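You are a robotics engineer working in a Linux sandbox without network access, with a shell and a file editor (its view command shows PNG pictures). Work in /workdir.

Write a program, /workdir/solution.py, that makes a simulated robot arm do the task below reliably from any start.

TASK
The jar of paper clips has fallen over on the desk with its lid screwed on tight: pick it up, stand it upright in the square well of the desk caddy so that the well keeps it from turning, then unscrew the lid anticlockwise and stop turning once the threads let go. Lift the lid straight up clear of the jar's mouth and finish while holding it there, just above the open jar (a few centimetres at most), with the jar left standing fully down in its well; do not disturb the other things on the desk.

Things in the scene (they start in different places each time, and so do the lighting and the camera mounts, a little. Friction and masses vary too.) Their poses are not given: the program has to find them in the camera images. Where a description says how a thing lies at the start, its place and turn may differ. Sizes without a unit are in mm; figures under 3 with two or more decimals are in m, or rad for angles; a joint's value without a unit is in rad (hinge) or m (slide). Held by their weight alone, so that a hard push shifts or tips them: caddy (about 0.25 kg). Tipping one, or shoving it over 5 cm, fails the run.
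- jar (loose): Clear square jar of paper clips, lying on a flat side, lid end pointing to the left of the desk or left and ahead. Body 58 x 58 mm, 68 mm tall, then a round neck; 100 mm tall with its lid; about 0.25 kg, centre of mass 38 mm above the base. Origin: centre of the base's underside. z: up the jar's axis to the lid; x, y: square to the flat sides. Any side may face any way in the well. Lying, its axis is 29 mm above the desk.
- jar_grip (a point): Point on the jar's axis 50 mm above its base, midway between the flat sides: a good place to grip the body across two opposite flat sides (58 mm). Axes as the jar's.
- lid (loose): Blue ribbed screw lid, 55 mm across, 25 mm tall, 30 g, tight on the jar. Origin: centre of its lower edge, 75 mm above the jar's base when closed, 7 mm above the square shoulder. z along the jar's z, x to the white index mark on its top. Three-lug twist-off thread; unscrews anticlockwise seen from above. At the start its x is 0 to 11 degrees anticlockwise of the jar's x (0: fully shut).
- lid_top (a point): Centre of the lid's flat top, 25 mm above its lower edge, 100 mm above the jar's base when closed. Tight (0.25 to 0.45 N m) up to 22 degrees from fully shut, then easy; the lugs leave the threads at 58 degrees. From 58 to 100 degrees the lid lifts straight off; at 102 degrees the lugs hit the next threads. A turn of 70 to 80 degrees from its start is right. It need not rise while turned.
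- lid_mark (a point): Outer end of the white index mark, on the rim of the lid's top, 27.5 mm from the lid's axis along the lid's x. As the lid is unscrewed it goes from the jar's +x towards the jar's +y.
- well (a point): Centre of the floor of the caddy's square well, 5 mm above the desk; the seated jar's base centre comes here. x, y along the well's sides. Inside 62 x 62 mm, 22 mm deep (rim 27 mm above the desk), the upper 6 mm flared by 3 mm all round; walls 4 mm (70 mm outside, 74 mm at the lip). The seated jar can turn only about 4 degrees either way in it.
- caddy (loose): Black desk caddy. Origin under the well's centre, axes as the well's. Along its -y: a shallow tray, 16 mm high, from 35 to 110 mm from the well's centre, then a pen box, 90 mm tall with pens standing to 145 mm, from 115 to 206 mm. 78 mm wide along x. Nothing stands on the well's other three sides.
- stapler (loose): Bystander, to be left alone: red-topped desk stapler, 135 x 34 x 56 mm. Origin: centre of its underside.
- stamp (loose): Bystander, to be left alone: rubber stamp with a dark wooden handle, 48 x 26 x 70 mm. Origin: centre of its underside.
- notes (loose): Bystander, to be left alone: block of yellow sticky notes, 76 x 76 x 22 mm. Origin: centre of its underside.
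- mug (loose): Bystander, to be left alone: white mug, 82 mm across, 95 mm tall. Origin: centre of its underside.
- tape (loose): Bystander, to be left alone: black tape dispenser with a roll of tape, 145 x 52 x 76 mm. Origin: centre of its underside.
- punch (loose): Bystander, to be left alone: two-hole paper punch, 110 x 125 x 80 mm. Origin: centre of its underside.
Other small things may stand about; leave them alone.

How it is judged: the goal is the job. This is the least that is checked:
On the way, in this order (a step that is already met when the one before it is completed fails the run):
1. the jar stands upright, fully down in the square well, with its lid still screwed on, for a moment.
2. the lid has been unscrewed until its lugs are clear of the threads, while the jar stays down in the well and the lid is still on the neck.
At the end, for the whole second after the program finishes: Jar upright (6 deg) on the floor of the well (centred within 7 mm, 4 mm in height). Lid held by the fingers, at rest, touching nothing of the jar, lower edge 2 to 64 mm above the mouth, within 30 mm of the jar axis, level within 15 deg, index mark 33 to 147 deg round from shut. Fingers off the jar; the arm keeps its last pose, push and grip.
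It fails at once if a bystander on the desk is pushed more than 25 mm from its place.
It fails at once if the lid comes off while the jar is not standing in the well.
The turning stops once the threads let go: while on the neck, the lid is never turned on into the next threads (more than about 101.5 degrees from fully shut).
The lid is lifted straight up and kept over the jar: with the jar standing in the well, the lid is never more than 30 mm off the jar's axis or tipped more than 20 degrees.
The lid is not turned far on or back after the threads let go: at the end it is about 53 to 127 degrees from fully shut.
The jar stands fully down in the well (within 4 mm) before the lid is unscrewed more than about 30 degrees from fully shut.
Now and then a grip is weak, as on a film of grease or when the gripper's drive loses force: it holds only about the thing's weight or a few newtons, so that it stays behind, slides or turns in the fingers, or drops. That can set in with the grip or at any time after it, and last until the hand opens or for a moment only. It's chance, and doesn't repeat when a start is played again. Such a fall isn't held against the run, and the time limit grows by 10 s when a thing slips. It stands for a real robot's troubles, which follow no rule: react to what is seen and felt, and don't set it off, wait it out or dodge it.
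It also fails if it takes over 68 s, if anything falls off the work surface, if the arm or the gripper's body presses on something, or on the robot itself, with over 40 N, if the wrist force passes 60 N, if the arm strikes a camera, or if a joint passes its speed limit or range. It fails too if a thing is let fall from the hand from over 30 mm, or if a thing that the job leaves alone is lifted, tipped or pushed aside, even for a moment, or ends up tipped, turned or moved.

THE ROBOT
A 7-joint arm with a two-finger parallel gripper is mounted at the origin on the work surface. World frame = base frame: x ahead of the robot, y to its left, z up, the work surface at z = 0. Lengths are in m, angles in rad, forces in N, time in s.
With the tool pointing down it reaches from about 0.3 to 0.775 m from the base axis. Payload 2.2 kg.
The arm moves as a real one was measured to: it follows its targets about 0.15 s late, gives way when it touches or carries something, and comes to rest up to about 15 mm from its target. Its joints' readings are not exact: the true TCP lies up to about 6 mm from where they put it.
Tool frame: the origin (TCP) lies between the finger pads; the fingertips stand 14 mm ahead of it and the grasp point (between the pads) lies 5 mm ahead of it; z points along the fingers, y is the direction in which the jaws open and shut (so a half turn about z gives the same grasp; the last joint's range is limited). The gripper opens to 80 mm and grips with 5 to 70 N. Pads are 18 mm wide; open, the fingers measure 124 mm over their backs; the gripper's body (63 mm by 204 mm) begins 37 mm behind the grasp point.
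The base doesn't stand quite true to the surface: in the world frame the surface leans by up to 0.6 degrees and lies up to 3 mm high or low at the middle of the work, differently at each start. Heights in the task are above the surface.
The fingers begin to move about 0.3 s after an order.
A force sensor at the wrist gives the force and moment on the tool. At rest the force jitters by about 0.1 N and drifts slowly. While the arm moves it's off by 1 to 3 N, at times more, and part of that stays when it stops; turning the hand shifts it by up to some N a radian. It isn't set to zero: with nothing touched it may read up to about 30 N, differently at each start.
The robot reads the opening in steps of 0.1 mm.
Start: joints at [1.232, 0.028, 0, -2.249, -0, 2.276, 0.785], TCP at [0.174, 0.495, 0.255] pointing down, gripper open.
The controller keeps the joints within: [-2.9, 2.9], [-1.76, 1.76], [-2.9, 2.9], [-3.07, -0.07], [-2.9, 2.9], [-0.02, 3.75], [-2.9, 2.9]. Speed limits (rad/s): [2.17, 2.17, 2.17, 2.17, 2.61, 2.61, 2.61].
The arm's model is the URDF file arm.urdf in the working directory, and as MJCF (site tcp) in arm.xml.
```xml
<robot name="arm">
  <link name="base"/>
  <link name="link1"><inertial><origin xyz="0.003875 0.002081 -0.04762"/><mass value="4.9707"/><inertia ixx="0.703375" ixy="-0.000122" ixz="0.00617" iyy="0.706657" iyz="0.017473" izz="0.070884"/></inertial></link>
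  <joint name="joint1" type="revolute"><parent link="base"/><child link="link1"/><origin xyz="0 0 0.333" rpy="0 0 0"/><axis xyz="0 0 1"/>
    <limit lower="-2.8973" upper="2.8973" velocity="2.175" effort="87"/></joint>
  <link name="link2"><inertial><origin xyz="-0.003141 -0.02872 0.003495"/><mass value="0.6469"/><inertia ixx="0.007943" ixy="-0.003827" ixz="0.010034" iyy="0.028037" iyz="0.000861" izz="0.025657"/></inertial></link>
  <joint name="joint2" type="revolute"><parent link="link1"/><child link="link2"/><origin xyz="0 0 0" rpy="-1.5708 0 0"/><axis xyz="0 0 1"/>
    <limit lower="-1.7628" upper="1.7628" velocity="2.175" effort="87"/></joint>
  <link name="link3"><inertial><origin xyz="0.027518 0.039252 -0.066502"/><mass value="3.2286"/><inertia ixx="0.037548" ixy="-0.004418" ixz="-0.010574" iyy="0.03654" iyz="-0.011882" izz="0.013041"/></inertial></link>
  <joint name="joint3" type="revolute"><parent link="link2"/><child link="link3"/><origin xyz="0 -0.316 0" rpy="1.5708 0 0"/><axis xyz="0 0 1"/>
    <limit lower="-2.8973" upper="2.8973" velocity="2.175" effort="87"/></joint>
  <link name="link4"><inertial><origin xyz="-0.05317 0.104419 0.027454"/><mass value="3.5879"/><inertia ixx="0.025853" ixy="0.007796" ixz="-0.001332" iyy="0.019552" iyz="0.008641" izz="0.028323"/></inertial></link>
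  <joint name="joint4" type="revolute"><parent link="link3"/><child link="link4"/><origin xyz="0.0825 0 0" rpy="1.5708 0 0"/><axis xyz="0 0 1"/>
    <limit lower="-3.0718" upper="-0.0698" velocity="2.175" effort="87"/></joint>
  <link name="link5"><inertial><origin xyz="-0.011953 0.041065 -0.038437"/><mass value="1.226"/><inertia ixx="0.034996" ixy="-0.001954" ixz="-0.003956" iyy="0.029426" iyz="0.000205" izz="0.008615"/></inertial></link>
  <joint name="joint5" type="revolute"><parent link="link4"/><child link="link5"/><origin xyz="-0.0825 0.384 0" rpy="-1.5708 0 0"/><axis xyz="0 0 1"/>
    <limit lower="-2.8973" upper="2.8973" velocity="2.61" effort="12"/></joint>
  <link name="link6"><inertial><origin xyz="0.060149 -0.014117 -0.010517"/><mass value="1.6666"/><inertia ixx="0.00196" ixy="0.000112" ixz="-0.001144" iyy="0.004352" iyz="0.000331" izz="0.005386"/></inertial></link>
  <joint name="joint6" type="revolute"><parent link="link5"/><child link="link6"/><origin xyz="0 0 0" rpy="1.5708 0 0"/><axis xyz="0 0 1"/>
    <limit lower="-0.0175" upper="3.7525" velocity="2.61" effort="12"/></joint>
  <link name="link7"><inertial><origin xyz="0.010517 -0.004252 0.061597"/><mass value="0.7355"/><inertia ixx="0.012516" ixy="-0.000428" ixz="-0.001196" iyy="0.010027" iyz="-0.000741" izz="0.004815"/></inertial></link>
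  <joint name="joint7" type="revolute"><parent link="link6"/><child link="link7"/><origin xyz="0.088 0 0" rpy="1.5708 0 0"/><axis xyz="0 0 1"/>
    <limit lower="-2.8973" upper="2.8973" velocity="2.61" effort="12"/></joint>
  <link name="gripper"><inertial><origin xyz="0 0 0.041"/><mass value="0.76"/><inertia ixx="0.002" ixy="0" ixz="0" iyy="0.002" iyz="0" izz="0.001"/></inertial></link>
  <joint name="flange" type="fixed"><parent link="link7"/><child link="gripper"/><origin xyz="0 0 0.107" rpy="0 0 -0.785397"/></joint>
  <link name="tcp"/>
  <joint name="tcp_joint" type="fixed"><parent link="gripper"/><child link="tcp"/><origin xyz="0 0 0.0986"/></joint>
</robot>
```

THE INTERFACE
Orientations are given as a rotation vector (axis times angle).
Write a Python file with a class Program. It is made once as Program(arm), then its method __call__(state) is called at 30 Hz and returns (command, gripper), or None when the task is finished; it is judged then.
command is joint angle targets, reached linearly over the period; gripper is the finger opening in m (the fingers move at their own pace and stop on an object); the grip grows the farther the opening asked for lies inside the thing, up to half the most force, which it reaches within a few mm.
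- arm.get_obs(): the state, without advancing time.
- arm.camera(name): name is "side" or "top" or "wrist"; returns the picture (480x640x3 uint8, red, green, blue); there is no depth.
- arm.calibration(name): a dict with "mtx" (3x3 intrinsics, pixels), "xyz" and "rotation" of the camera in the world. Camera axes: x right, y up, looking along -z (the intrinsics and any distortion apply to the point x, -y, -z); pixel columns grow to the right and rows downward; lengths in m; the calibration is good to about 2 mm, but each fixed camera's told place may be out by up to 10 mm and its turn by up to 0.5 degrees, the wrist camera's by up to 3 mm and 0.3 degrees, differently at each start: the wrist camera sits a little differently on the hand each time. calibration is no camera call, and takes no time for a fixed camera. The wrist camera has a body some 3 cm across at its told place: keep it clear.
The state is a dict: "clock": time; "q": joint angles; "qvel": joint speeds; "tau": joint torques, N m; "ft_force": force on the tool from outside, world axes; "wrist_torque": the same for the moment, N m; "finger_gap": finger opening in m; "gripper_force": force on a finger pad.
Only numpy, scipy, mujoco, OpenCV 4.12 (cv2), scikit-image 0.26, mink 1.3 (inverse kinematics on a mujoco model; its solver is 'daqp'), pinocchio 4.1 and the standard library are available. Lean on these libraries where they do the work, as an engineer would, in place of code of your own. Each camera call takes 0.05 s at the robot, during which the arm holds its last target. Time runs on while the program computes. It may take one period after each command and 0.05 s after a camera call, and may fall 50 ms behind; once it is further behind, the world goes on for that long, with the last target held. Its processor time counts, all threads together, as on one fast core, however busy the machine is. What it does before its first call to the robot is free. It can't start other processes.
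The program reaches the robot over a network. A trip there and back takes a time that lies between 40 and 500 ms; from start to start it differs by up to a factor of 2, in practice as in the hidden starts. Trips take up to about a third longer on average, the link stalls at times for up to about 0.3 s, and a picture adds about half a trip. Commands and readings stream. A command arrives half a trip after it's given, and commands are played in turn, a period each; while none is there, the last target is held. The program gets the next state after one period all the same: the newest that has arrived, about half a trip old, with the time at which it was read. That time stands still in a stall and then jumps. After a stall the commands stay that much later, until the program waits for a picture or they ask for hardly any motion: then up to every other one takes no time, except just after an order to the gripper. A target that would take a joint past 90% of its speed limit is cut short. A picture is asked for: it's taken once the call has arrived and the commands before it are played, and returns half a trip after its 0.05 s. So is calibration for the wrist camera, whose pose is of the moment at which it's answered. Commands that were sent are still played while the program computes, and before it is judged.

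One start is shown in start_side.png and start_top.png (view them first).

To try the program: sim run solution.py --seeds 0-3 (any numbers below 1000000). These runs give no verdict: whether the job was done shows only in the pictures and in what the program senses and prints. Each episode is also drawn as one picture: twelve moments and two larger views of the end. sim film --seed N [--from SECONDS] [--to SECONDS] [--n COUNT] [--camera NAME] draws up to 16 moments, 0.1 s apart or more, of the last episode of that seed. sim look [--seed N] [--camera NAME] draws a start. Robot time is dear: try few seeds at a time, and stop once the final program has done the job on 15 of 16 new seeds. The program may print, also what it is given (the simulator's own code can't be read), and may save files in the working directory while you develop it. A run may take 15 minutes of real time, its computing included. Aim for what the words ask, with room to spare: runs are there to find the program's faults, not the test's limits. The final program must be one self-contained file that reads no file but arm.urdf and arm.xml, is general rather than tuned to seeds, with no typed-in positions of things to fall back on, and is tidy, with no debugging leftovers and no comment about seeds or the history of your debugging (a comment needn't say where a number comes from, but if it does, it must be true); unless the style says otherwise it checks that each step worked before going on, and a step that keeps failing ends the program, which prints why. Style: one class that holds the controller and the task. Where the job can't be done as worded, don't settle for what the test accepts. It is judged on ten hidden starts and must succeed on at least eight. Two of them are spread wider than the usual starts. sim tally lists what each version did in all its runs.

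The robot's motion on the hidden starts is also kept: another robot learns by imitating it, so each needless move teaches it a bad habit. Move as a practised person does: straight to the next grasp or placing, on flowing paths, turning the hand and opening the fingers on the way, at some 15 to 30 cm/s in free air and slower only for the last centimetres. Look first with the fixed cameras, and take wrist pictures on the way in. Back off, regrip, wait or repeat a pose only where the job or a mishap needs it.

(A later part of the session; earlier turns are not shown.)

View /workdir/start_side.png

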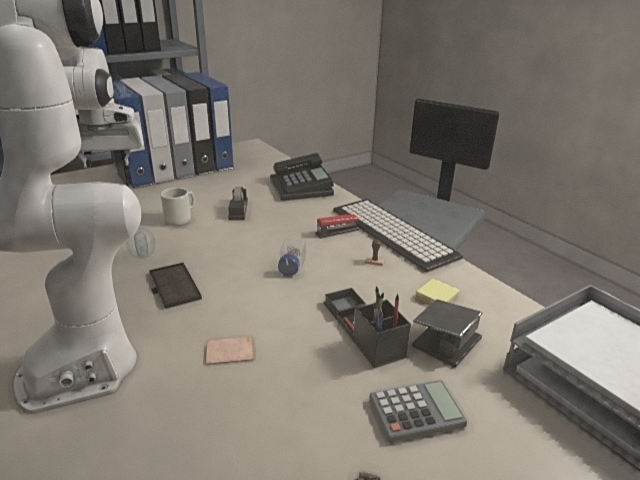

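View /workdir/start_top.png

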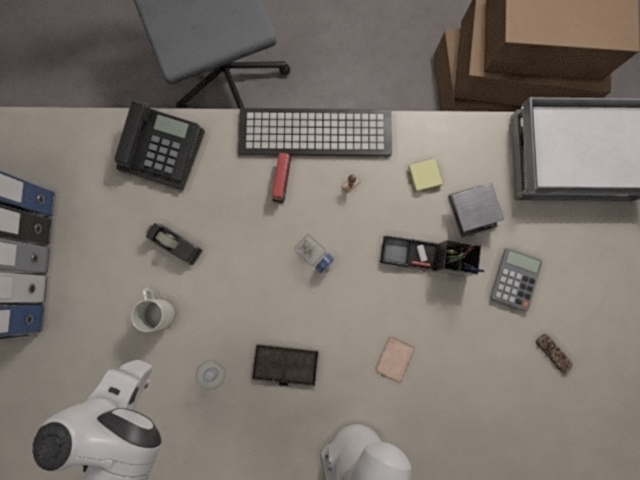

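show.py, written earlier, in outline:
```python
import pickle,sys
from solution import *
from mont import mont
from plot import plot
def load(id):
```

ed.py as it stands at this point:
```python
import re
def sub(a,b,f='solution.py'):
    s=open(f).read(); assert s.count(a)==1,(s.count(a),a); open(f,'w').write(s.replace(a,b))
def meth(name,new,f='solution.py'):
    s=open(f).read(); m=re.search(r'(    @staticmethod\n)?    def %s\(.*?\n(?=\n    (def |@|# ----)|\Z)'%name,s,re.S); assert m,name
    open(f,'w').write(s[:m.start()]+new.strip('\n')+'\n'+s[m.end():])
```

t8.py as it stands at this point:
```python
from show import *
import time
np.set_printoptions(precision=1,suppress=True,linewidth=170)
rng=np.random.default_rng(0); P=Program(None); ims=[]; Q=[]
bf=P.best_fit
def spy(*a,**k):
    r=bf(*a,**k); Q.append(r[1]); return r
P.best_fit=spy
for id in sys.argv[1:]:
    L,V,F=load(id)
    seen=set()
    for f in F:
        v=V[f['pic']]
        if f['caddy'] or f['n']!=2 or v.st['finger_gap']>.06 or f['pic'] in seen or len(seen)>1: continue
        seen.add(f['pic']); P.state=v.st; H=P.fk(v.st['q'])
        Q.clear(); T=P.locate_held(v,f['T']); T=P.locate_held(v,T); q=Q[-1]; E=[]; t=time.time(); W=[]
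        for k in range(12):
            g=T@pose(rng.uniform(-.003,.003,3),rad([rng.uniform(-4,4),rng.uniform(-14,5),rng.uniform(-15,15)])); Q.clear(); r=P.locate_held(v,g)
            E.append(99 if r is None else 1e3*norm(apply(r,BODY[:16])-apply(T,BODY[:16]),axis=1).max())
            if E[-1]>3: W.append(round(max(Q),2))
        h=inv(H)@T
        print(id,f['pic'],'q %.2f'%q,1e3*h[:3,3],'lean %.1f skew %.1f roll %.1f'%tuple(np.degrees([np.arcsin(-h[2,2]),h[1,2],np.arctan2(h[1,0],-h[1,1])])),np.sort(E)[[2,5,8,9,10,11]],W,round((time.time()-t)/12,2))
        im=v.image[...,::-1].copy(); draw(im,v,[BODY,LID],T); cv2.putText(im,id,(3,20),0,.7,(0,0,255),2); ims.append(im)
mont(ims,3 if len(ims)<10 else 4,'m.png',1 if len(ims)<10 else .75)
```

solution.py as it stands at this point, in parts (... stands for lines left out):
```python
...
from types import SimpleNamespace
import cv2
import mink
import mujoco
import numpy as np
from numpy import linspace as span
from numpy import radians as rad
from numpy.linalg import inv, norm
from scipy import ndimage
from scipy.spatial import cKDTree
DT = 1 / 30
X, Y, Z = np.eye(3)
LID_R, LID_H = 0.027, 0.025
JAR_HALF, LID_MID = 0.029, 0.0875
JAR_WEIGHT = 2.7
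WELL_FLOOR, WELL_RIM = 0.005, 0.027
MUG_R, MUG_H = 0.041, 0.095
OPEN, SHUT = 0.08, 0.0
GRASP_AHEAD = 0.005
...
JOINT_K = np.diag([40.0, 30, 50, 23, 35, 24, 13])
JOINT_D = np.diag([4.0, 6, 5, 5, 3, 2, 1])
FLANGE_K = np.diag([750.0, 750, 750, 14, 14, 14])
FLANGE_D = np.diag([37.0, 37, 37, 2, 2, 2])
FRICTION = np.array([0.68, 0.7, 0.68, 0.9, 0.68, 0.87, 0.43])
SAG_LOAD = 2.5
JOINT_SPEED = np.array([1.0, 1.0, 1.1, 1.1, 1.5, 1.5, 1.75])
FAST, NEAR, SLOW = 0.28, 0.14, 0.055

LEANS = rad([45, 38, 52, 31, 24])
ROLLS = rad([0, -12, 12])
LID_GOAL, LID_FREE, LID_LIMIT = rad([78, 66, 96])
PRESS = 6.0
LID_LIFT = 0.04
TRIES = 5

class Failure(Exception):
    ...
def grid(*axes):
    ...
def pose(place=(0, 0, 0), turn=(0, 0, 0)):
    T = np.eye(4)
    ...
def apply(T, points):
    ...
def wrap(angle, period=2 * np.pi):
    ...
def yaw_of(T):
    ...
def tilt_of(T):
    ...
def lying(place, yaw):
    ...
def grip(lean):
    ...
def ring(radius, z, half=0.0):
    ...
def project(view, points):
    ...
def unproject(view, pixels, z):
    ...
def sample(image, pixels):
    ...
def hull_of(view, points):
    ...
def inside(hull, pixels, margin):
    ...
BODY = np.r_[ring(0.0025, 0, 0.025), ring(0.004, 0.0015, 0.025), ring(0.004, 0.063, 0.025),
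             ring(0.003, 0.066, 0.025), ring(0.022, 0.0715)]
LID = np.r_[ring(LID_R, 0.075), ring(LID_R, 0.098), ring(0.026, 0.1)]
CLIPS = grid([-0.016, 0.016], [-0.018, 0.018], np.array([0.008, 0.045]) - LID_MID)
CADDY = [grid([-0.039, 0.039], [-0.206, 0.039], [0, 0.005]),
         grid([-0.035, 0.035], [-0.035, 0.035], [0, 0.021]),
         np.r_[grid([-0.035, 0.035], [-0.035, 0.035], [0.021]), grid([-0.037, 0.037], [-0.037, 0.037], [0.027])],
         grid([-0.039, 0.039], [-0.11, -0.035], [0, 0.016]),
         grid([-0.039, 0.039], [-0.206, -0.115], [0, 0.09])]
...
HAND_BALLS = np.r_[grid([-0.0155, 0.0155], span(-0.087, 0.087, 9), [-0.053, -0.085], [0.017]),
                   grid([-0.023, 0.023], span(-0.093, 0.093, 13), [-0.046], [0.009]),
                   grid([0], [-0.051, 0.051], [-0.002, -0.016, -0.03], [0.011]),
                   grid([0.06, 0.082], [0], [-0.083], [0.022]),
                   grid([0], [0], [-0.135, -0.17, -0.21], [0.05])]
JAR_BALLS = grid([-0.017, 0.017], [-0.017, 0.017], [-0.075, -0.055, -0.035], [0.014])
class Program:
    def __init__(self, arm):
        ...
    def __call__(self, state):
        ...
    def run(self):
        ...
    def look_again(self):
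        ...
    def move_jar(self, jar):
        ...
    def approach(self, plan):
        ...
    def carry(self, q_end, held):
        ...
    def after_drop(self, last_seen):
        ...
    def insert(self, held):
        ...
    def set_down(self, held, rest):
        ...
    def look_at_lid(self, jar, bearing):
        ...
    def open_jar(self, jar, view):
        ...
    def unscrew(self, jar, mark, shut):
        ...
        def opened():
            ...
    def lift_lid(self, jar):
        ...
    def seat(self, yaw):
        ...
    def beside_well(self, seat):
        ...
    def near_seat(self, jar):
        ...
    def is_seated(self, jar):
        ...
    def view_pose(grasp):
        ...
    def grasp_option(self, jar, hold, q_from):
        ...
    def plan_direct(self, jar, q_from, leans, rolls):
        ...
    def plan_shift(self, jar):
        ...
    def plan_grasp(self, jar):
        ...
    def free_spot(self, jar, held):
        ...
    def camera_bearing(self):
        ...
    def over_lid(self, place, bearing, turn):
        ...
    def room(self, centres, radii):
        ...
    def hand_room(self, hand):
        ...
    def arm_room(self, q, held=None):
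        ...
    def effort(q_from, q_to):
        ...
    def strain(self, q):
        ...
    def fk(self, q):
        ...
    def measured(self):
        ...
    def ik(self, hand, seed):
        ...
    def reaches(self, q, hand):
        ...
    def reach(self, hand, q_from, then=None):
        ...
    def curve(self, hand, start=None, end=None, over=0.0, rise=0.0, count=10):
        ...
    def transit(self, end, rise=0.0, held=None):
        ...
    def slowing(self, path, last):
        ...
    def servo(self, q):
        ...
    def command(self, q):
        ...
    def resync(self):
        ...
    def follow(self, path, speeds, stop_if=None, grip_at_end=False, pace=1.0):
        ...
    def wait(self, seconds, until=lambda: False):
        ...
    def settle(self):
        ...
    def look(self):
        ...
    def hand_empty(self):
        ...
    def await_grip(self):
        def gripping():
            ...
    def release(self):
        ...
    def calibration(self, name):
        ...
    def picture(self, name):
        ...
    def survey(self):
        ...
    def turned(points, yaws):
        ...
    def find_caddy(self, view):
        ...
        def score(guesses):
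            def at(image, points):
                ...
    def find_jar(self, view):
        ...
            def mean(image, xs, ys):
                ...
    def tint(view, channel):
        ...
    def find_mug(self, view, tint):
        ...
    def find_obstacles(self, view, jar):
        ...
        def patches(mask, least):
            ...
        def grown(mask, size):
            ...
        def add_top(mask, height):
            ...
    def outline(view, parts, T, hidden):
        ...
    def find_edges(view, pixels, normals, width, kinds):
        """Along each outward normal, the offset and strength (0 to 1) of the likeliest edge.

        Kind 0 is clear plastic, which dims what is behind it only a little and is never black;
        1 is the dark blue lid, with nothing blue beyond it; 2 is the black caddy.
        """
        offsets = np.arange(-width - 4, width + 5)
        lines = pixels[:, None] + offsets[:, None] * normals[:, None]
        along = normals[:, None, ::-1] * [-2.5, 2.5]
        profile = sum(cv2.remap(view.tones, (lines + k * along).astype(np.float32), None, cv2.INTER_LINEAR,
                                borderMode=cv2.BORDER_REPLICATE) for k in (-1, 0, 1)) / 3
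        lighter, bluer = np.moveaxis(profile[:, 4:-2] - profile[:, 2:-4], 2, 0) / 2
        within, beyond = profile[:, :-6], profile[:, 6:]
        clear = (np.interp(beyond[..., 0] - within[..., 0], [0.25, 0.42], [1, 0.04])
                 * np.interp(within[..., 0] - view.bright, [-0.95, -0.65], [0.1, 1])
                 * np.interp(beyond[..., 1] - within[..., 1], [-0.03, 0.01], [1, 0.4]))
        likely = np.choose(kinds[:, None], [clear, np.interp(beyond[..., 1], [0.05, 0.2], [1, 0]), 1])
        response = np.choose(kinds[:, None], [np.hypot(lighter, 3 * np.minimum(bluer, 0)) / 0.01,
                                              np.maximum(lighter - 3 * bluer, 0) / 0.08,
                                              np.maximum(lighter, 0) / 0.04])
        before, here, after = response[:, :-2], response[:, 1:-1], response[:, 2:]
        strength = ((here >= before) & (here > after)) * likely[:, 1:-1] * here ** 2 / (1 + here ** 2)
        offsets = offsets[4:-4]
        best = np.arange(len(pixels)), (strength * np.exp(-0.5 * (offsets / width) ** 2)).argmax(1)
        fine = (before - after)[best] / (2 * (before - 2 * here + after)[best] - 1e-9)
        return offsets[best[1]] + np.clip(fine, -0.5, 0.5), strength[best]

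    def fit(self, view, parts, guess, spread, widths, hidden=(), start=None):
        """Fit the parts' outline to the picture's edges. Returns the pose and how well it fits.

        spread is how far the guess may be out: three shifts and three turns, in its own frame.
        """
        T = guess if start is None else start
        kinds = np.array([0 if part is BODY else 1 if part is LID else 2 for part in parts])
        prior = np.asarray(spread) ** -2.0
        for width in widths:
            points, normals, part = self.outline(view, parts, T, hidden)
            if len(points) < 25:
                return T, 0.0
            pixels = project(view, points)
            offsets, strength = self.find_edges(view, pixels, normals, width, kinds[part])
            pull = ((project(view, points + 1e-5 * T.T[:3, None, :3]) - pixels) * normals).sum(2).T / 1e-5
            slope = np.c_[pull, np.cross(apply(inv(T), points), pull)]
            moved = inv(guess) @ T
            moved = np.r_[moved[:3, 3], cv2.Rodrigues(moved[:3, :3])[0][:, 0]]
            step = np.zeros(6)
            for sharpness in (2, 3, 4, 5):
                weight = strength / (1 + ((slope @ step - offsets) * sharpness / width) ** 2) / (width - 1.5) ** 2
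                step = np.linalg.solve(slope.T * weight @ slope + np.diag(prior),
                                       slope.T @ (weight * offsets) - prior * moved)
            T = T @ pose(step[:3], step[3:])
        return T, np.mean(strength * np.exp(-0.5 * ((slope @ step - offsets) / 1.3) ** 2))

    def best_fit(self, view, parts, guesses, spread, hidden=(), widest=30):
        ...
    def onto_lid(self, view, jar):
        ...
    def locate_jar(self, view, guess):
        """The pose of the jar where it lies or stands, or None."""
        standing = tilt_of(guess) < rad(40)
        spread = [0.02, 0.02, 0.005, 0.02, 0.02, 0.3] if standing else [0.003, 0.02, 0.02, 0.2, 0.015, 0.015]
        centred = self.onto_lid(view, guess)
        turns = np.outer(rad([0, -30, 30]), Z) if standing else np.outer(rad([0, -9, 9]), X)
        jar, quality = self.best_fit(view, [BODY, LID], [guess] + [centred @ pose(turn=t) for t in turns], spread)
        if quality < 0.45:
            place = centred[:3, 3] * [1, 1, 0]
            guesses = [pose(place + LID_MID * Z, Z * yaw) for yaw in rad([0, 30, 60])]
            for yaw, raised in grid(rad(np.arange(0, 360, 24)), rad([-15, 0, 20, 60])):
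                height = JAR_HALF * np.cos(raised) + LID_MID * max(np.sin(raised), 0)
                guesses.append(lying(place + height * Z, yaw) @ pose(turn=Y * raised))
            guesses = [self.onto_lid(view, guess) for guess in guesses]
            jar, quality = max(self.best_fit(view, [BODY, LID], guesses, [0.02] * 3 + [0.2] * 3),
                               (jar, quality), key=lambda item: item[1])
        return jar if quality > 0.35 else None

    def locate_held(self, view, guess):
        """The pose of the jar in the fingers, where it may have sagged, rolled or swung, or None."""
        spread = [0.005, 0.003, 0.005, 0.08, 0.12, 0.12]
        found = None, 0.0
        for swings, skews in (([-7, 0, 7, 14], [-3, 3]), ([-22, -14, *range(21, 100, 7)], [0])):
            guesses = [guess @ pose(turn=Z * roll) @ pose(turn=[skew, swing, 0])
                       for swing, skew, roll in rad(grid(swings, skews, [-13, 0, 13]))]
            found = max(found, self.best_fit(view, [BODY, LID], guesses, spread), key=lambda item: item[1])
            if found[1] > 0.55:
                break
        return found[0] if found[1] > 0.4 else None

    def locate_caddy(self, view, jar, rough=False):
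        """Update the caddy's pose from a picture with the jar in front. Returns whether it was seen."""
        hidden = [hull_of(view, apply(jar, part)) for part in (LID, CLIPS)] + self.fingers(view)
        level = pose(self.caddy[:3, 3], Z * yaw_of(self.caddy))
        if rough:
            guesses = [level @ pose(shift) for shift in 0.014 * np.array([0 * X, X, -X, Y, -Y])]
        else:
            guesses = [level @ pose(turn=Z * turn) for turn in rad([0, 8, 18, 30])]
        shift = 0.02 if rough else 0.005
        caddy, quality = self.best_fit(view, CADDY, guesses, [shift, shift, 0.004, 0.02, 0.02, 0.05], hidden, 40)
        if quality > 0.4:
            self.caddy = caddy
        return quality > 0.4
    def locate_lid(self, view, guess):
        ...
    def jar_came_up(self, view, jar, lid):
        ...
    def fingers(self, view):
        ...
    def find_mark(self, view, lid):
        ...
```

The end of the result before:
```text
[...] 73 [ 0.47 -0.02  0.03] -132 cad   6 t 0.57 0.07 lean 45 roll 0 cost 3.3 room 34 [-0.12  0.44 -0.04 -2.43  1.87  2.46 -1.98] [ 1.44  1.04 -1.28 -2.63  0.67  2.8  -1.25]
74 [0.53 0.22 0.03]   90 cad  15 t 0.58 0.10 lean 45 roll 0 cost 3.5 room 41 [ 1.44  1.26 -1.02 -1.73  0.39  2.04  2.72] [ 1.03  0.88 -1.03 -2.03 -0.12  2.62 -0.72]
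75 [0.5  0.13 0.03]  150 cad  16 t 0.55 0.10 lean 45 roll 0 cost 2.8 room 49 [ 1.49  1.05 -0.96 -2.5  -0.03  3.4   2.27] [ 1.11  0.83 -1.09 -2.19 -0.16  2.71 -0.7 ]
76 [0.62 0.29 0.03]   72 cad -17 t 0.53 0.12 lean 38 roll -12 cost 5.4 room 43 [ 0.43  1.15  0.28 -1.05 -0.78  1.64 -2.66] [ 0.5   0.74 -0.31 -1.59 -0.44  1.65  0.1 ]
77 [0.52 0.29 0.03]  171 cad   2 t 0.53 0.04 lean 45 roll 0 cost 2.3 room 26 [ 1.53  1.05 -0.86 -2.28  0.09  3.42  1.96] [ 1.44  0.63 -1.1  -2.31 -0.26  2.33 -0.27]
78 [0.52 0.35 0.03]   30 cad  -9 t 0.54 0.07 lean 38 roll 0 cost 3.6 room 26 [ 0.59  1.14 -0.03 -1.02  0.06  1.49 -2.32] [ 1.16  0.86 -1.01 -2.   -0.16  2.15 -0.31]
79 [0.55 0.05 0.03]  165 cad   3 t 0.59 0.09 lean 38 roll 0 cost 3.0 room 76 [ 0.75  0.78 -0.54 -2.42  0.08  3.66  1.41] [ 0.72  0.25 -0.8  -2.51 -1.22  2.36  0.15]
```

```bash
cd /workdir && cat > t9.py <<'E'
from show import *
np.set_printoptions(precision=1,suppress=True,linewidth=170)
P=Program(None); ims=[]
for id in sys.argv[1:]:
    L,V,F=load(id)
    f=[f for f in F if not f['caddy'] and f['n']==2 and V[f['pic']].st['finger_gap']<.06][0]
    v=V[f['pic']]; P.state=v.st; H=P.fk(v.st['q'])
    for T in (f['T'],P.locate_held(v,f['T'])):
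        T2,q=P.fit(v,[BODY,LID],T,[1e-5]*6,(3,))
        h=inv(H)@T
        print(id,'q %.2f'%q,1e3*h[:3,3],'lean %.1f skew %.1f roll %.1f'%tuple(np.degrees([np.arcsin(-h[2,2]),h[1,2],np.arctan2(h[1,0],-h[1,1])])),'cam',1e3*apply(inv(T),v.pose[:3,3]))
        im=cv2.resize(v.image[...,::-1],None,fx=1.5,fy=1.5,interpolation=cv2.INTER_CUBIC)
        pts,n,part=P.outline(v,[BODY,LID],T,()); px=project(v,pts); o,s=P.find_edges(v,px,n,8,part)
        for p,nn,oo,ss in zip(px,n,o,s):
            cv2.circle(im,tuple((p*1.5).astype(int)),1,(255,0,255),-1)
            cv2.circle(im,tuple(((p+nn*oo)*1.5).astype(int)),2,(0,int(255*ss),int(255-255*ss)),-1)
        ims.append(im)
mont(ims,2,'m.png',1)
E
python t9.py 3102 12425
```

View /workdir/m.png

```text
3102 q 0.42 [-3.3 -1.8 -0.7] lean 23.3 skew -1.6 roll -13.6 cam [106.6 -23.2 -46.1]
3102 q 0.33 [-4.  -0.6 -3.6] lean 23.5 skew -1.7 roll -18.1 cam [102.7 -29.4 -47.5]
12425 q 0.52 [ 1.3 -1.6  0.5] lean 32.3 skew -1.7 roll -1.1 cam [113.4   0.1 -23.8]
12425 q 0.49 [ 2.1 -4.4 -1.2] lean 33.8 skew -2.3 roll 7.3 cam [111.3  13.8 -21.3]
```

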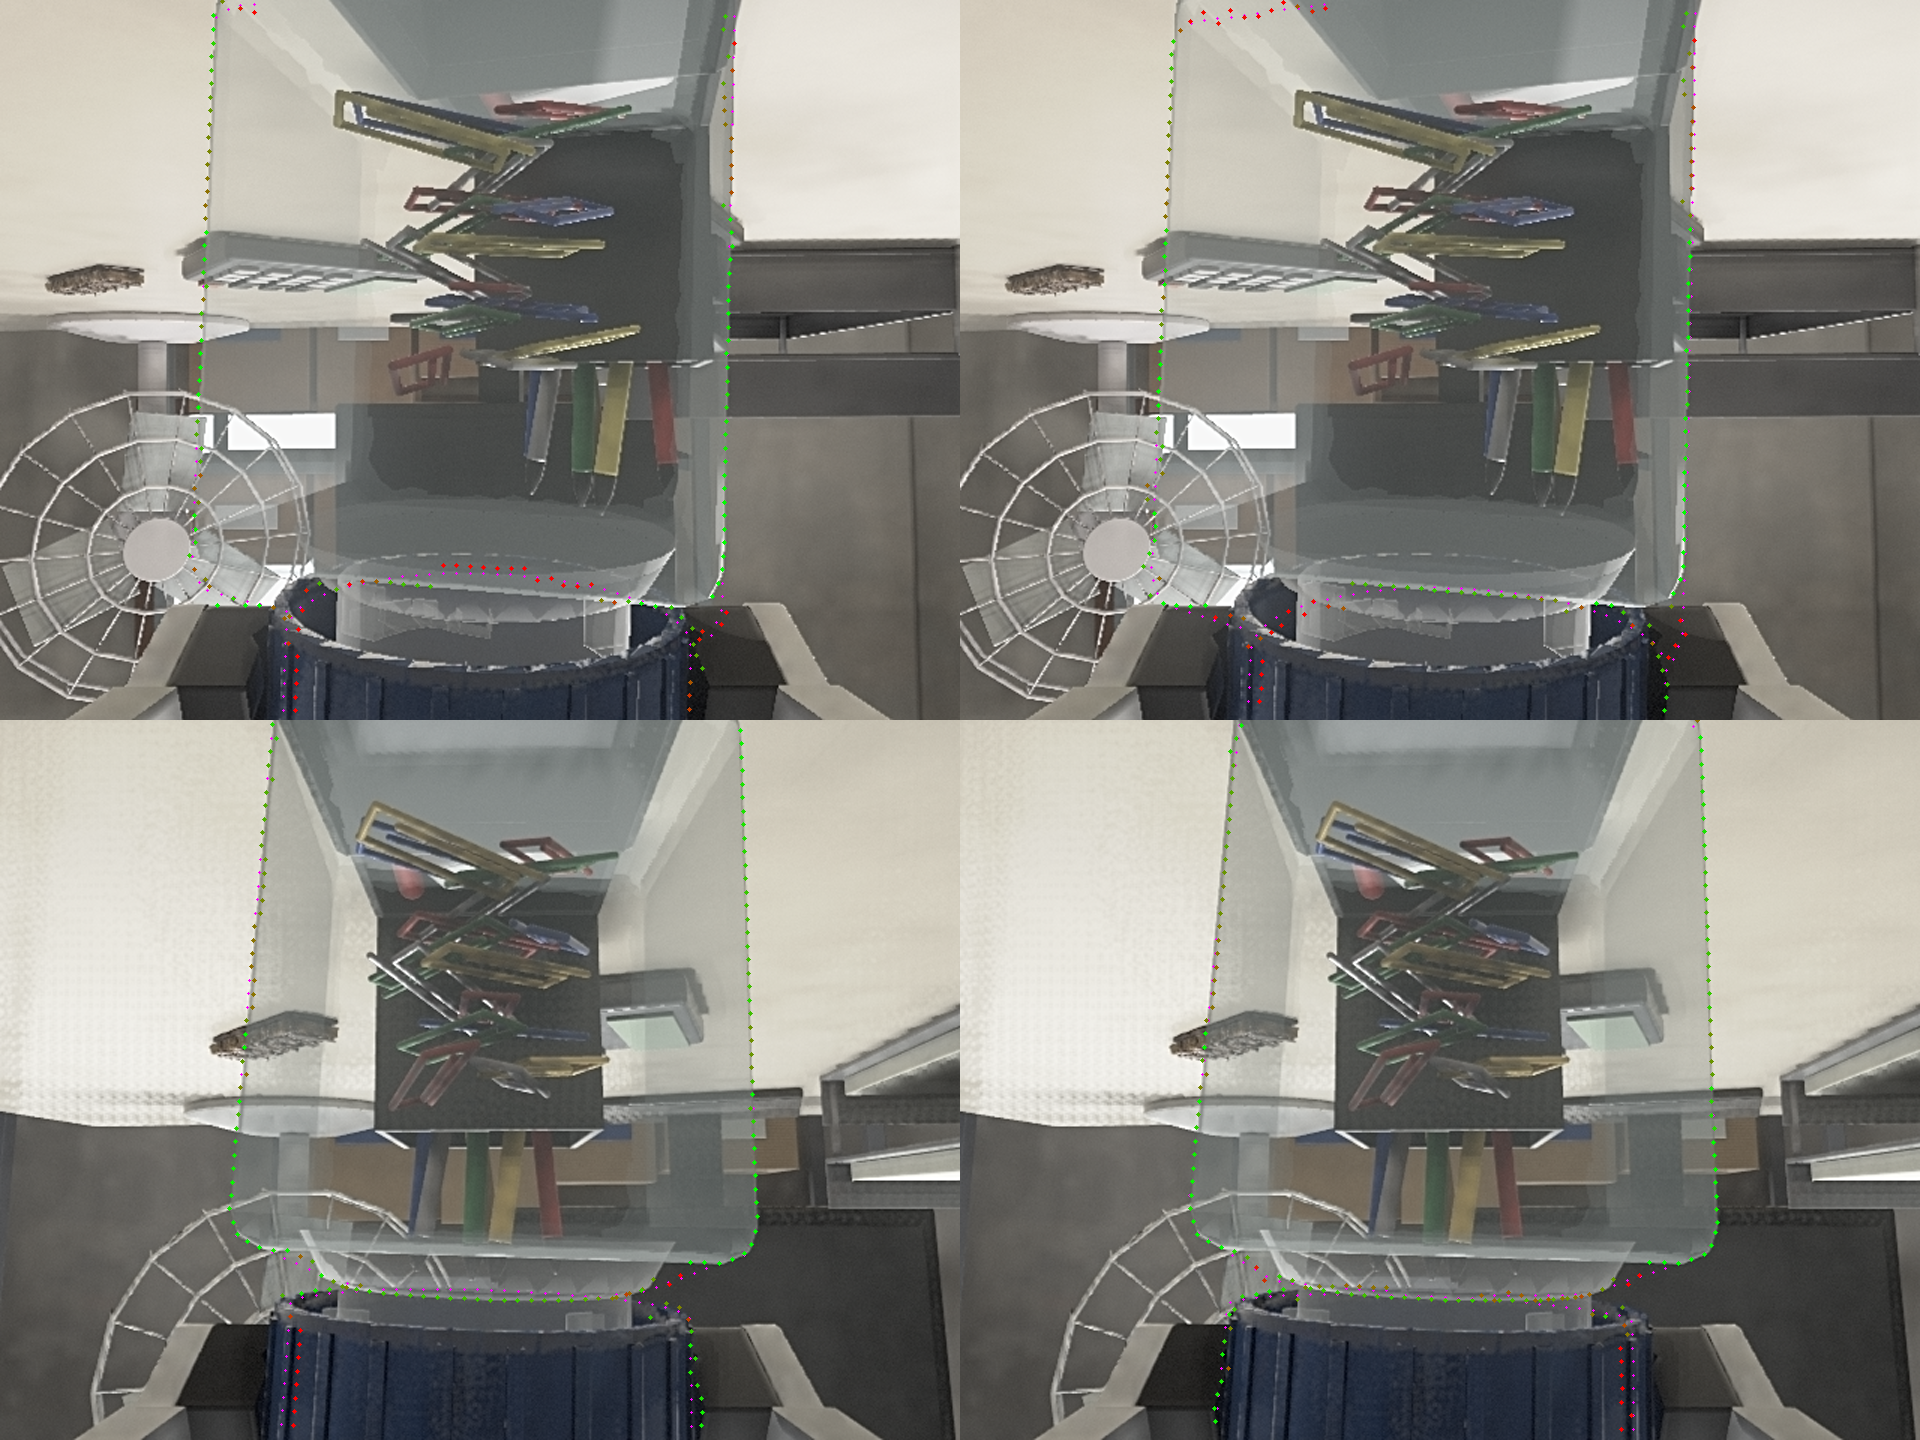

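```bash
cd /workdir && cat > t10.py <<'E'
from show import *
np.set_printoptions(precision=1,suppress=True,linewidth=170)
P=Program(None); ims=[]
for id in sys.argv[1:]:
    L,V,F=load(id)
    f=[f for f in F if not f['caddy'] and f['n']==2 and V[f['pic']].st['finger_gap']<.06][0]
    for k in range(f['pic'],len(V)):
      v=V[k]
      if v.name!='wrist' or v.st['finger_gap']>.06: continue
      H=P.fk(v.st['q']); c=project(v,H[:3,3])
      out=[]
      for th in (.12,.2,.3):
        m=v.tones[420:478,:,1]>th; m=cv2.morphologyEx(m.astype(np.uint8),cv2.MORPH_OPEN,np.ones((5,5))); cols=np.nonzero(m)[1]; out+= [cols.mean(), np.percentile(cols,[1,99]).mean()]
      print(id,k,'mount',1e3*(inv(H)@v.pose)[:3,3],'grasp px',c,np.array(out),v.focal)
E
python t10.py 6333 4485 10491 3102 12425 6961 2021
```

```text
6333 2 mount [ 82.2  -3.1 -82.5] grasp px [332.  461.4] [332.7 332.8 332.3 332.5 334.2 332. ] [524.1 524.1]
6333 4 mount [ 82.2  -3.1 -82.5] grasp px [332.  461.4] [330.9 332.  329.8 330.  333.  341.5] [524.1 524.1]
6333 5 mount [ 82.2  -3.1 -82.5] grasp px [332.  461.4] [331.  332.  329.5 330.5 342.5 343.5] [524.1 524.1]
4485 3 mount [ 82.2  -3.1 -82.5] grasp px [332.  461.4] [322.  322.  322.  322.  319.1 321.9] [524.1 524.1]
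4485 5 mount [ 82.2  -3.1 -82.5] grasp px [332.  461.4] [323.6 323.  323.4 323.  322.5 323. ] [524.1 524.1]
4485 6 mount [ 82.2  -3.1 -82.5] grasp px [332.  461.4] [323.7 323.  323.7 323.  323.8 323.5] [524.1 524.1]
10491 2 mount [ 82.3  -3.1 -82.5] grasp px [332.  461.4] [334.2 335.  333.2 334.5 329.5 334.5] [524.1 524.1]
10491 4 mount [ 82.3  -3.1 -82.5] grasp px [332.  461.4] [334.3 334.  331.8 332.  331.5 332.5] [524.1 524.1]
10491 5 mount [ 82.3  -3.1 -82.5] grasp px [332.  461.4] [334.5 333.5 331.8 331.2 331.7 333. ] [524.1 524.1]
3102 2 mount [ 82.2  -3.1 -82.5] grasp px [332.1 461.4] [319.2 315.5 318.3 318.5 321.3 338. ] [524.1 524.1]
3102 4 mount [ 82.2  -3.1 -82.5] grasp px [332.1 461.4] [312.5 313.5 311.  312.  337.  307.5] [524.1 524.1]
3102 5 mount [ 82.2  -3.1 -82.5] grasp px [332.1 461.4] [313.4 314.5 313.2 313.5 335.7 332. ] [524.1 524.1]
12425 2 mount [ 82.2  -3.1 -82.5] grasp px [332.  461.4] [318.9 319.  318.3 318.5 310.4 318. ] [524.1 524.1]
12425 4 mount [ 82.2  -3.1 -82.5] grasp px [332.  461.4] [314.7 316.7 312.7 313.  309.8 305.5] [524.1 524.1]
12425 5 mount [ 82.2  -3.1 -82.5] grasp px [332.  461.4] [314.6 317.  311.8 313.  310.5 303. ] [524.1 524.1]
6961 2 mount [ 82.3  -3.  -82.5] grasp px [332.  461.4] [337.6 338.  337.1 338.  336.9 337.5] [524.1 524.1]
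6961 4 mount [ 82.3  -3.  -82.5] grasp px [332.  461.4] [338.4 339.  339.  339.5 341.3 341. ] [524.1 524.1]
6961 5 mount [ 82.3  -3.  -82.5] grasp px [332.  461.4] [338.7 339.  339.7 339.5 342.  341. ] [524.1 524.1]
2021 2 mount [ 82.3  -3.1 -82.5] grasp px [332.  461.4] [316.6 316.  316.9 315.5 328.4 316. ] [524.1 524.1]
2021 3 mount [ 82.3  -3.1 -82.5] grasp px [332.  461.4] [316.7 316.5 317.4 316.  317.  317.9] [524.1 524.1]
2021 4 mount [ 82.3  -3.1 -82.5] grasp px [332.  461.4] [316.5 316.5 317.7 316.  316.6 315.5] [524.1 524.1]
2021 5 mount [ 82.3  -3.1 -82.5] grasp px [332.  461.4] [316.8 316.5 317.5 316.  317.7 316. ] [524.1 524.1]
2021 6 mount [ 82.3  -3.1 -82.5] grasp px [332.  461.4] [316.8 316.5 317.4 316.  316.9 315.5] [524.1 524.1]
```

```bash
cd /workdir && python - <<'E'
from ed import *
sub("LEANS = rad([45, 38, 52, 31, 24])","LEANS = rad([45, 38, 52, 32])")
meth('locate_held','''
    def locate_held(self, view, guess):
        """The pose of the jar in the fingers, where it may have sagged, rolled or swung, or None."""
        columns = np.nonzero(view.tones[-60:, :, 1] > 0.12)[1]
        if len(columns) < 1000:
            return None
        row = project(view, guess[:3, 3])[1]
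        depth = (view.pose - guess)[:3, 3] @ view.pose[:3, 2]
        aside = (columns.mean() - project(view, guess[:3, 3])[0]) * depth / view.focal[0]
        guess = pose(aside * view.pose[:3, 0]) @ guess      # the lid lies midway between the pads
        hidden, spread = self.fingers(view), [0.004, 0.0005, 0.004, 0.08, 0.12, 0.12]
        found = None, 0.0
        for swings, skews in (([-7, 0, 7, 14], [-3, 3]), ([-22, -14, *range(21, 100, 7)], [0])):
            guesses = [guess @ pose(turn=Z * roll) @ pose(turn=[skew, swing, 0])
                       for swing, skew, roll in rad(grid(swings, skews, [-13, 0, 13]))]
            found = max(found, self.best_fit(view, [BODY, LID], guesses, spread, hidden), key=lambda item: item[1])
            if found[1] > 0.55:
                break
        return found[0] if found[1] > 0.4 else None
'''.replace("        row = project(view, guess[:3, 3])[1]\n",""))
sub("""        likely = np.choose(kinds[:, None], [clear, np.interp(beyond[..., 1], [0.05, 0.2], [1, 0]), 1])
""","""        blue = np.interp(beyond[..., 1], [0.05, 0.2], [1, 0]) * np.interp(within[..., 1], [0.02, 0.1], [0.1, 1])
        likely = np.choose(kinds[:, None], [clear, blue, 1])
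""")
E
sed -i 's/q=Q\[-1\]/q=max(Q[-1],Q[-2] if len(Q)>2 else 0)/' t8.py
python t8.py 6333 4485 10491 6961 3102 12425 2021
```

View /workdir/m.png

```text
6333 2 q 0.76 [ 5.1 -0.4 -8.7] lean 50.0 skew -1.0 roll -1.5 [0.  0.1 0.1 0.1 0.1 0.1] [] 0.13
4485 3 q 0.87 [ 0.1 -1.8  2.3] lean 45.6 skew -0.5 roll -0.4 [0.  0.  0.  0.  0.  0.1] [] 0.13
10491 2 q 0.54 [-3.7  0.5  4.7] lean 35.0 skew -0.2 roll -10.9 [0.  0.  0.1 0.1 0.1 0.2] [] 0.31
6961 2 q 0.75 [-0.7  1.1 -1. ] lean 39.4 skew -0.1 roll 1.0 [0.  0.  0.1 0.1 0.1 0.1] [] 0.13
3102 2 q 0.49 [-3.8 -2.7  0.4] lean 23.3 skew -1.7 roll -10.7 [ 0.8  1.1  4.5  8.7 99.  99. ] [np.float64(0.44), np.float64(0.45), np.float64(0.4), np.float64(0.39)] 0.33
12425 2 q 0.52 [ 0.3 -2.7 -0.4] lean 32.3 skew -1.8 roll 2.5 [1.6 2.6 3.1 3.2 5.5 5.9] [np.float64(0.4), np.float64(0.5), np.float64(0.5), np.float64(0.44)] 0.33
2021 2 q 0.63 [-6.8 -1.4  5.1] lean 52.1 skew -0.5 roll -22.3 [1.3 1.8 2.2 2.2 2.3 2.6] [] 0.13
2021 3 q 0.74 [-5.2 -1.9  5.4] lean 48.5 skew -0.2 roll -23.3 [0.2 1.  1.2 1.2 1.5 1.8] [] 0.13
```

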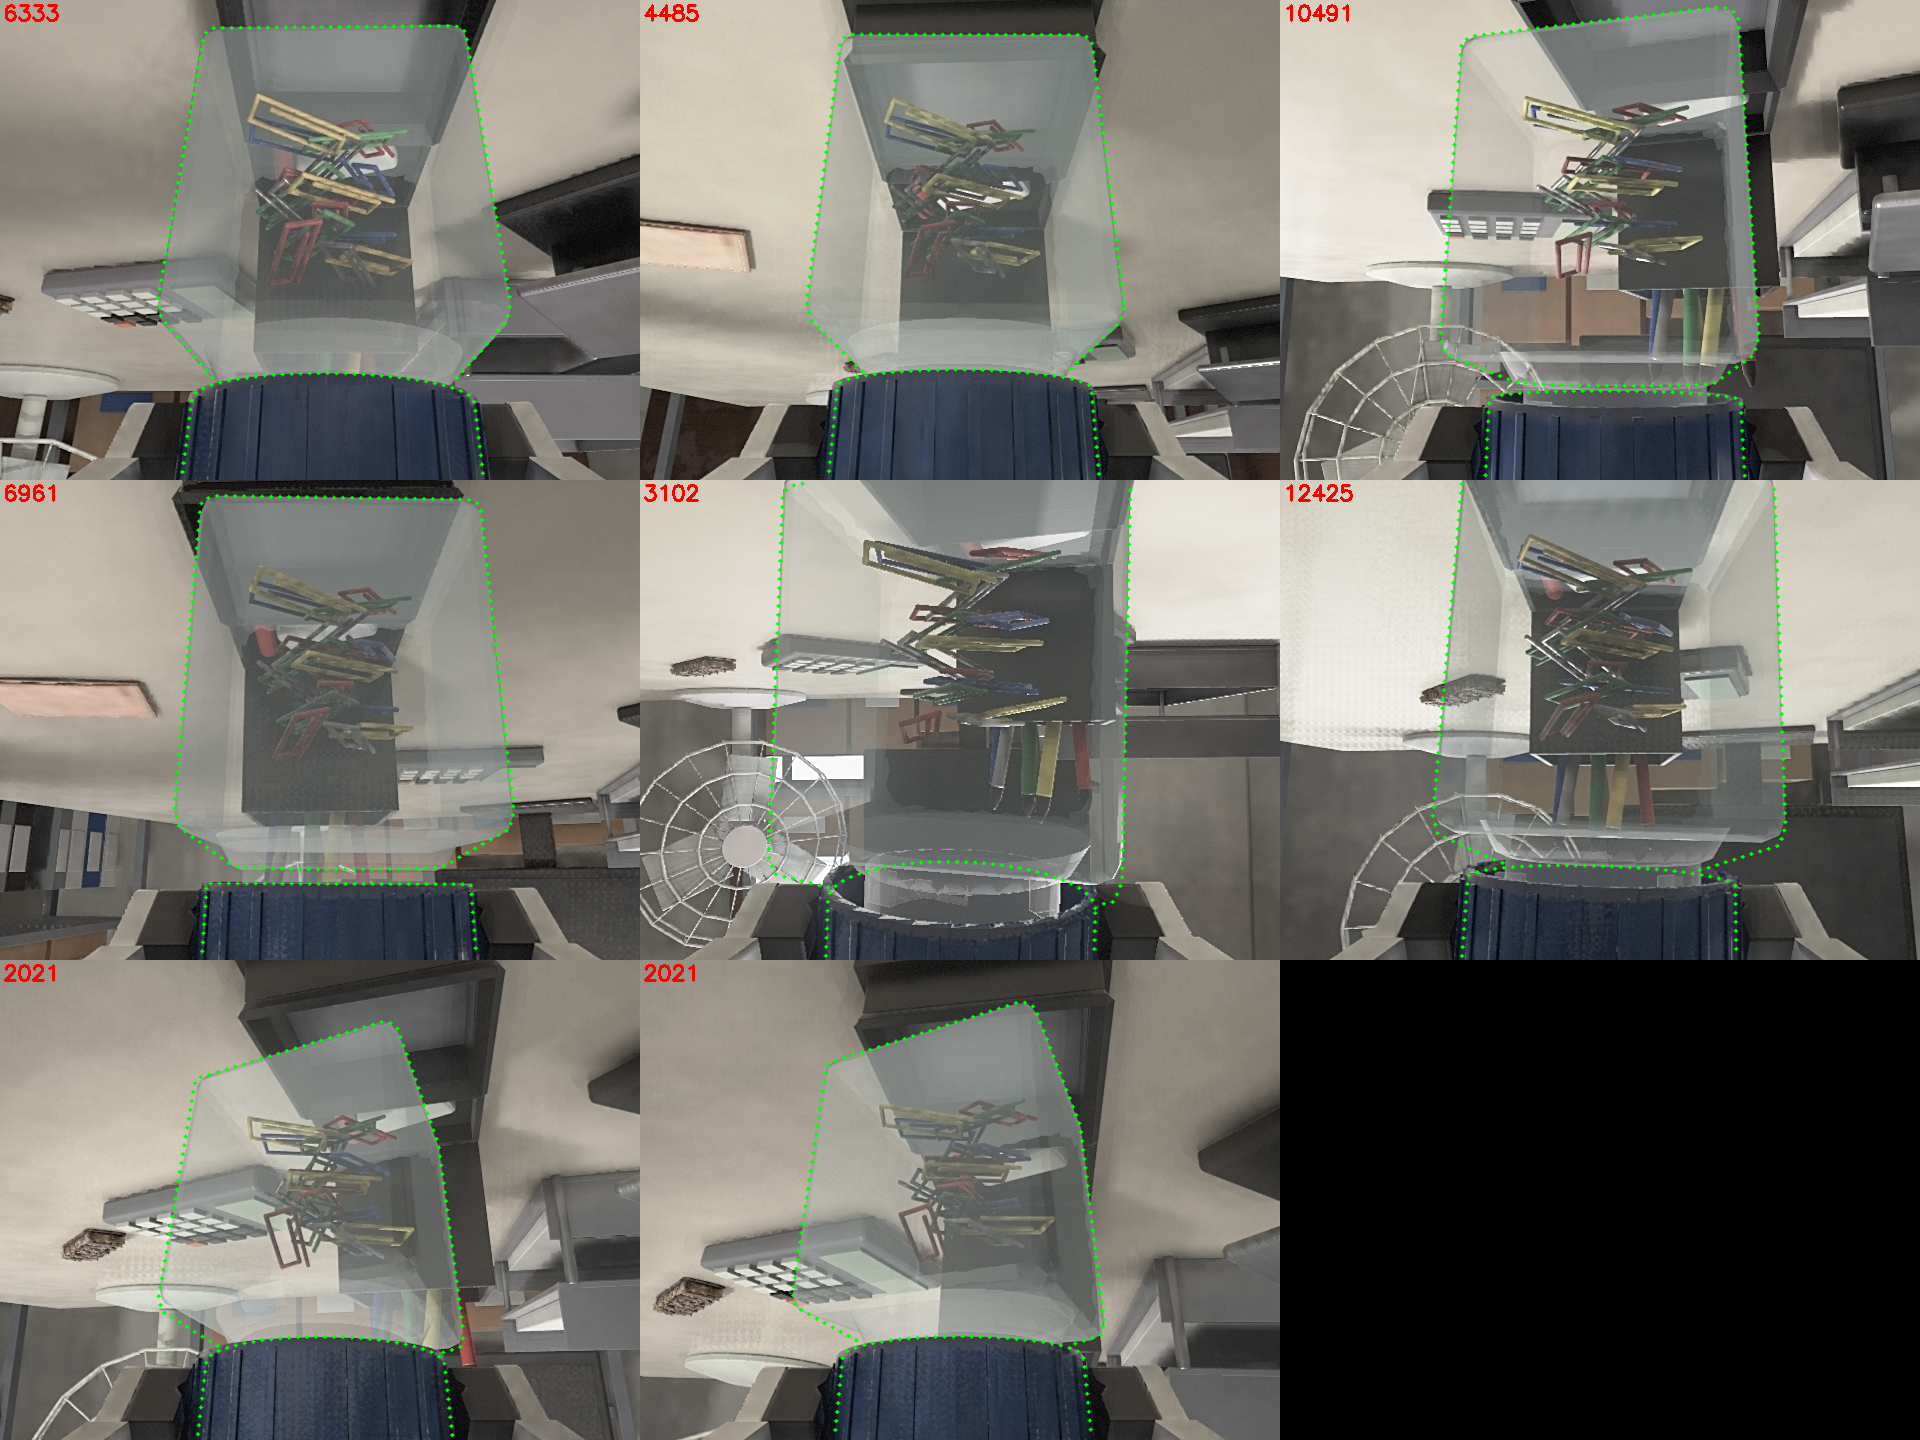

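```bash
cd /workdir && python - <<'E'
from ed import *
sub("""        spread is how far the guess may be out: three shifts and three turns, in its own frame.
""","""        spread is how far the guess may be out: shifts across the picture, away from the camera
        and upwards, and turns about its own axes.
""")
sub("""        prior = np.asarray(spread) ** -2.0
""","""        level = pose(turn=Z * yaw_of(view.pose))[:3, :3].T
""")
sub("""            moved = inv(guess) @ T
            moved = np.r_[moved[:3, 3], cv2.Rodrigues(moved[:3, :3])[0][:, 0]]
""","""            moved = np.r_[level @ (T - guess)[:3, 3], cv2.Rodrigues(guess[:3, :3].T @ T[:3, :3])[0][:, 0]] / spread
            prior = np.eye(6)
            prior[:3, :3] = level @ T[:3, :3]
            prior /= np.c_[spread]
""")
sub("""np.diag(prior),
                                       slope.T @ (weight * offsets) - prior * moved)""","""prior.T @ prior,
                                       slope.T @ (weight * offsets) - prior.T @ moved)""")
sub("[0.003, 0.02, 0.02, 0.2, 0.015, 0.015]","[0.02, 0.02, 0.003, 0.2, 0.015, 0.015]")
sub("[0.004, 0.0005, 0.004, 0.08, 0.12, 0.12]","[0.0004, 0.004, 0.004, 0.08, 0.12, 0.12]")
E
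python t8.py 6333 4485 10491 6961 3102 12425 2021; cat t6.py; python t6.py 6333 4485 10491 6961 3102 12425 2021
```

```text
6333 2 q 0.76 [ 5.1 -0.4 -8.7] lean 50.0 skew -1.0 roll -1.5 [0.  0.  0.  0.1 0.1 0.1] [] 0.13
4485 3 q 0.87 [ 0.1 -1.8  2.3] lean 45.6 skew -0.5 roll -0.4 [0. 0. 0. 0. 0. 0.] [] 0.13
10491 2 q 0.54 [-4.   0.6  5. ] lean 34.3 skew -0.2 roll -11.2 [0.8 0.8 0.9 0.9 0.9 0.9] [] 0.33
6961 2 q 0.75 [-0.7  1.1 -1. ] lean 39.4 skew -0.2 roll 0.9 [0.  0.  0.1 0.1 0.1 0.1] [] 0.14
3102 2 q 0.50 [-4.  -2.7  0.4] lean 23.3 skew -1.7 roll -10.5 [ 0.2  0.2  2.6  4.6 99.  99. ] [np.float64(0.38), np.float64(0.44), np.float64(0.38)] 0.34
12425 2 q 0.51 [ 0.3 -2.7 -0.3] lean 32.3 skew -1.8 roll 2.5 [1.5 2.6 3.1 4.3 5.4 5.9] [np.float64(0.4), np.float64(0.44), np.float64(0.41), np.float64(0.49)] 0.34
2021 2 q 0.54 [-6.9 -2.3  4.7] lean 52.9 skew -1.4 roll -22.7 [2.4 2.7 2.8 2.8 2.9 3. ] [] 0.13
2021 3 q 0.68 [-5.9 -2.5  6.8] lean 47.8 skew -0.6 roll -23.7 [0.  0.1 0.1 0.3 0.3 0.3] [] 0.12
from show import *
import time
np.set_printoptions(precision=1,suppress=True,linewidth=170)
rng=np.random.default_rng(0); P=Program(None)
for id in sys.argv[1:]:
    L,V,F=load(id); f=F[0]; v=V[f['pic']]; g0=f['guesses'][0]; P.state=v.st
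    T=P.locate_jar(v,g0); base=lying(T[:3,3]*[1,1,0]+JAR_HALF*Z,np.arctan2(T[1,2],T[0,2])); E=[]; t=time.time()
    for k in range(20):
        g=pose(np.r_[rng.uniform(-.012,.012,2),0])@base@pose(turn=X*rng.uniform(-.17,.17)); r=P.locate_jar(v,g); E.append(99 if r is None else 1e3*norm((r-T)[:3,3]))
    print(id,1e3*T[:3,3],np.sort(E)[[5,10,15,17,18,19]],round((time.time()-t)/20,3))
6333 [468.8 118.9  26.7] [0. 0. 0. 0. 0. 0.] 0.027
4485 [647.4  26.8  32. ] [0.  0.1 0.1 0.1 0.1 0.1] 0.027
10491 [590.1 268.8  25.9] [0.  0.  0.  0.  0.  0.2] 0.029
6961 [416.8 241.4  29.2] [0. 0. 0. 0. 0. 0.] 0.027
3102 [508.  349.5  31.3] [0.1 0.1 0.1 0.1 0.1 0.1] 0.029
12425 [597.2 257.9  27.4] [0.  0.1 0.1 0.1 0.1 0.3] 0.029
2021 [376.1 330.3  30.7] [0. 0. 0. 0. 0. 0.] 0.027
```

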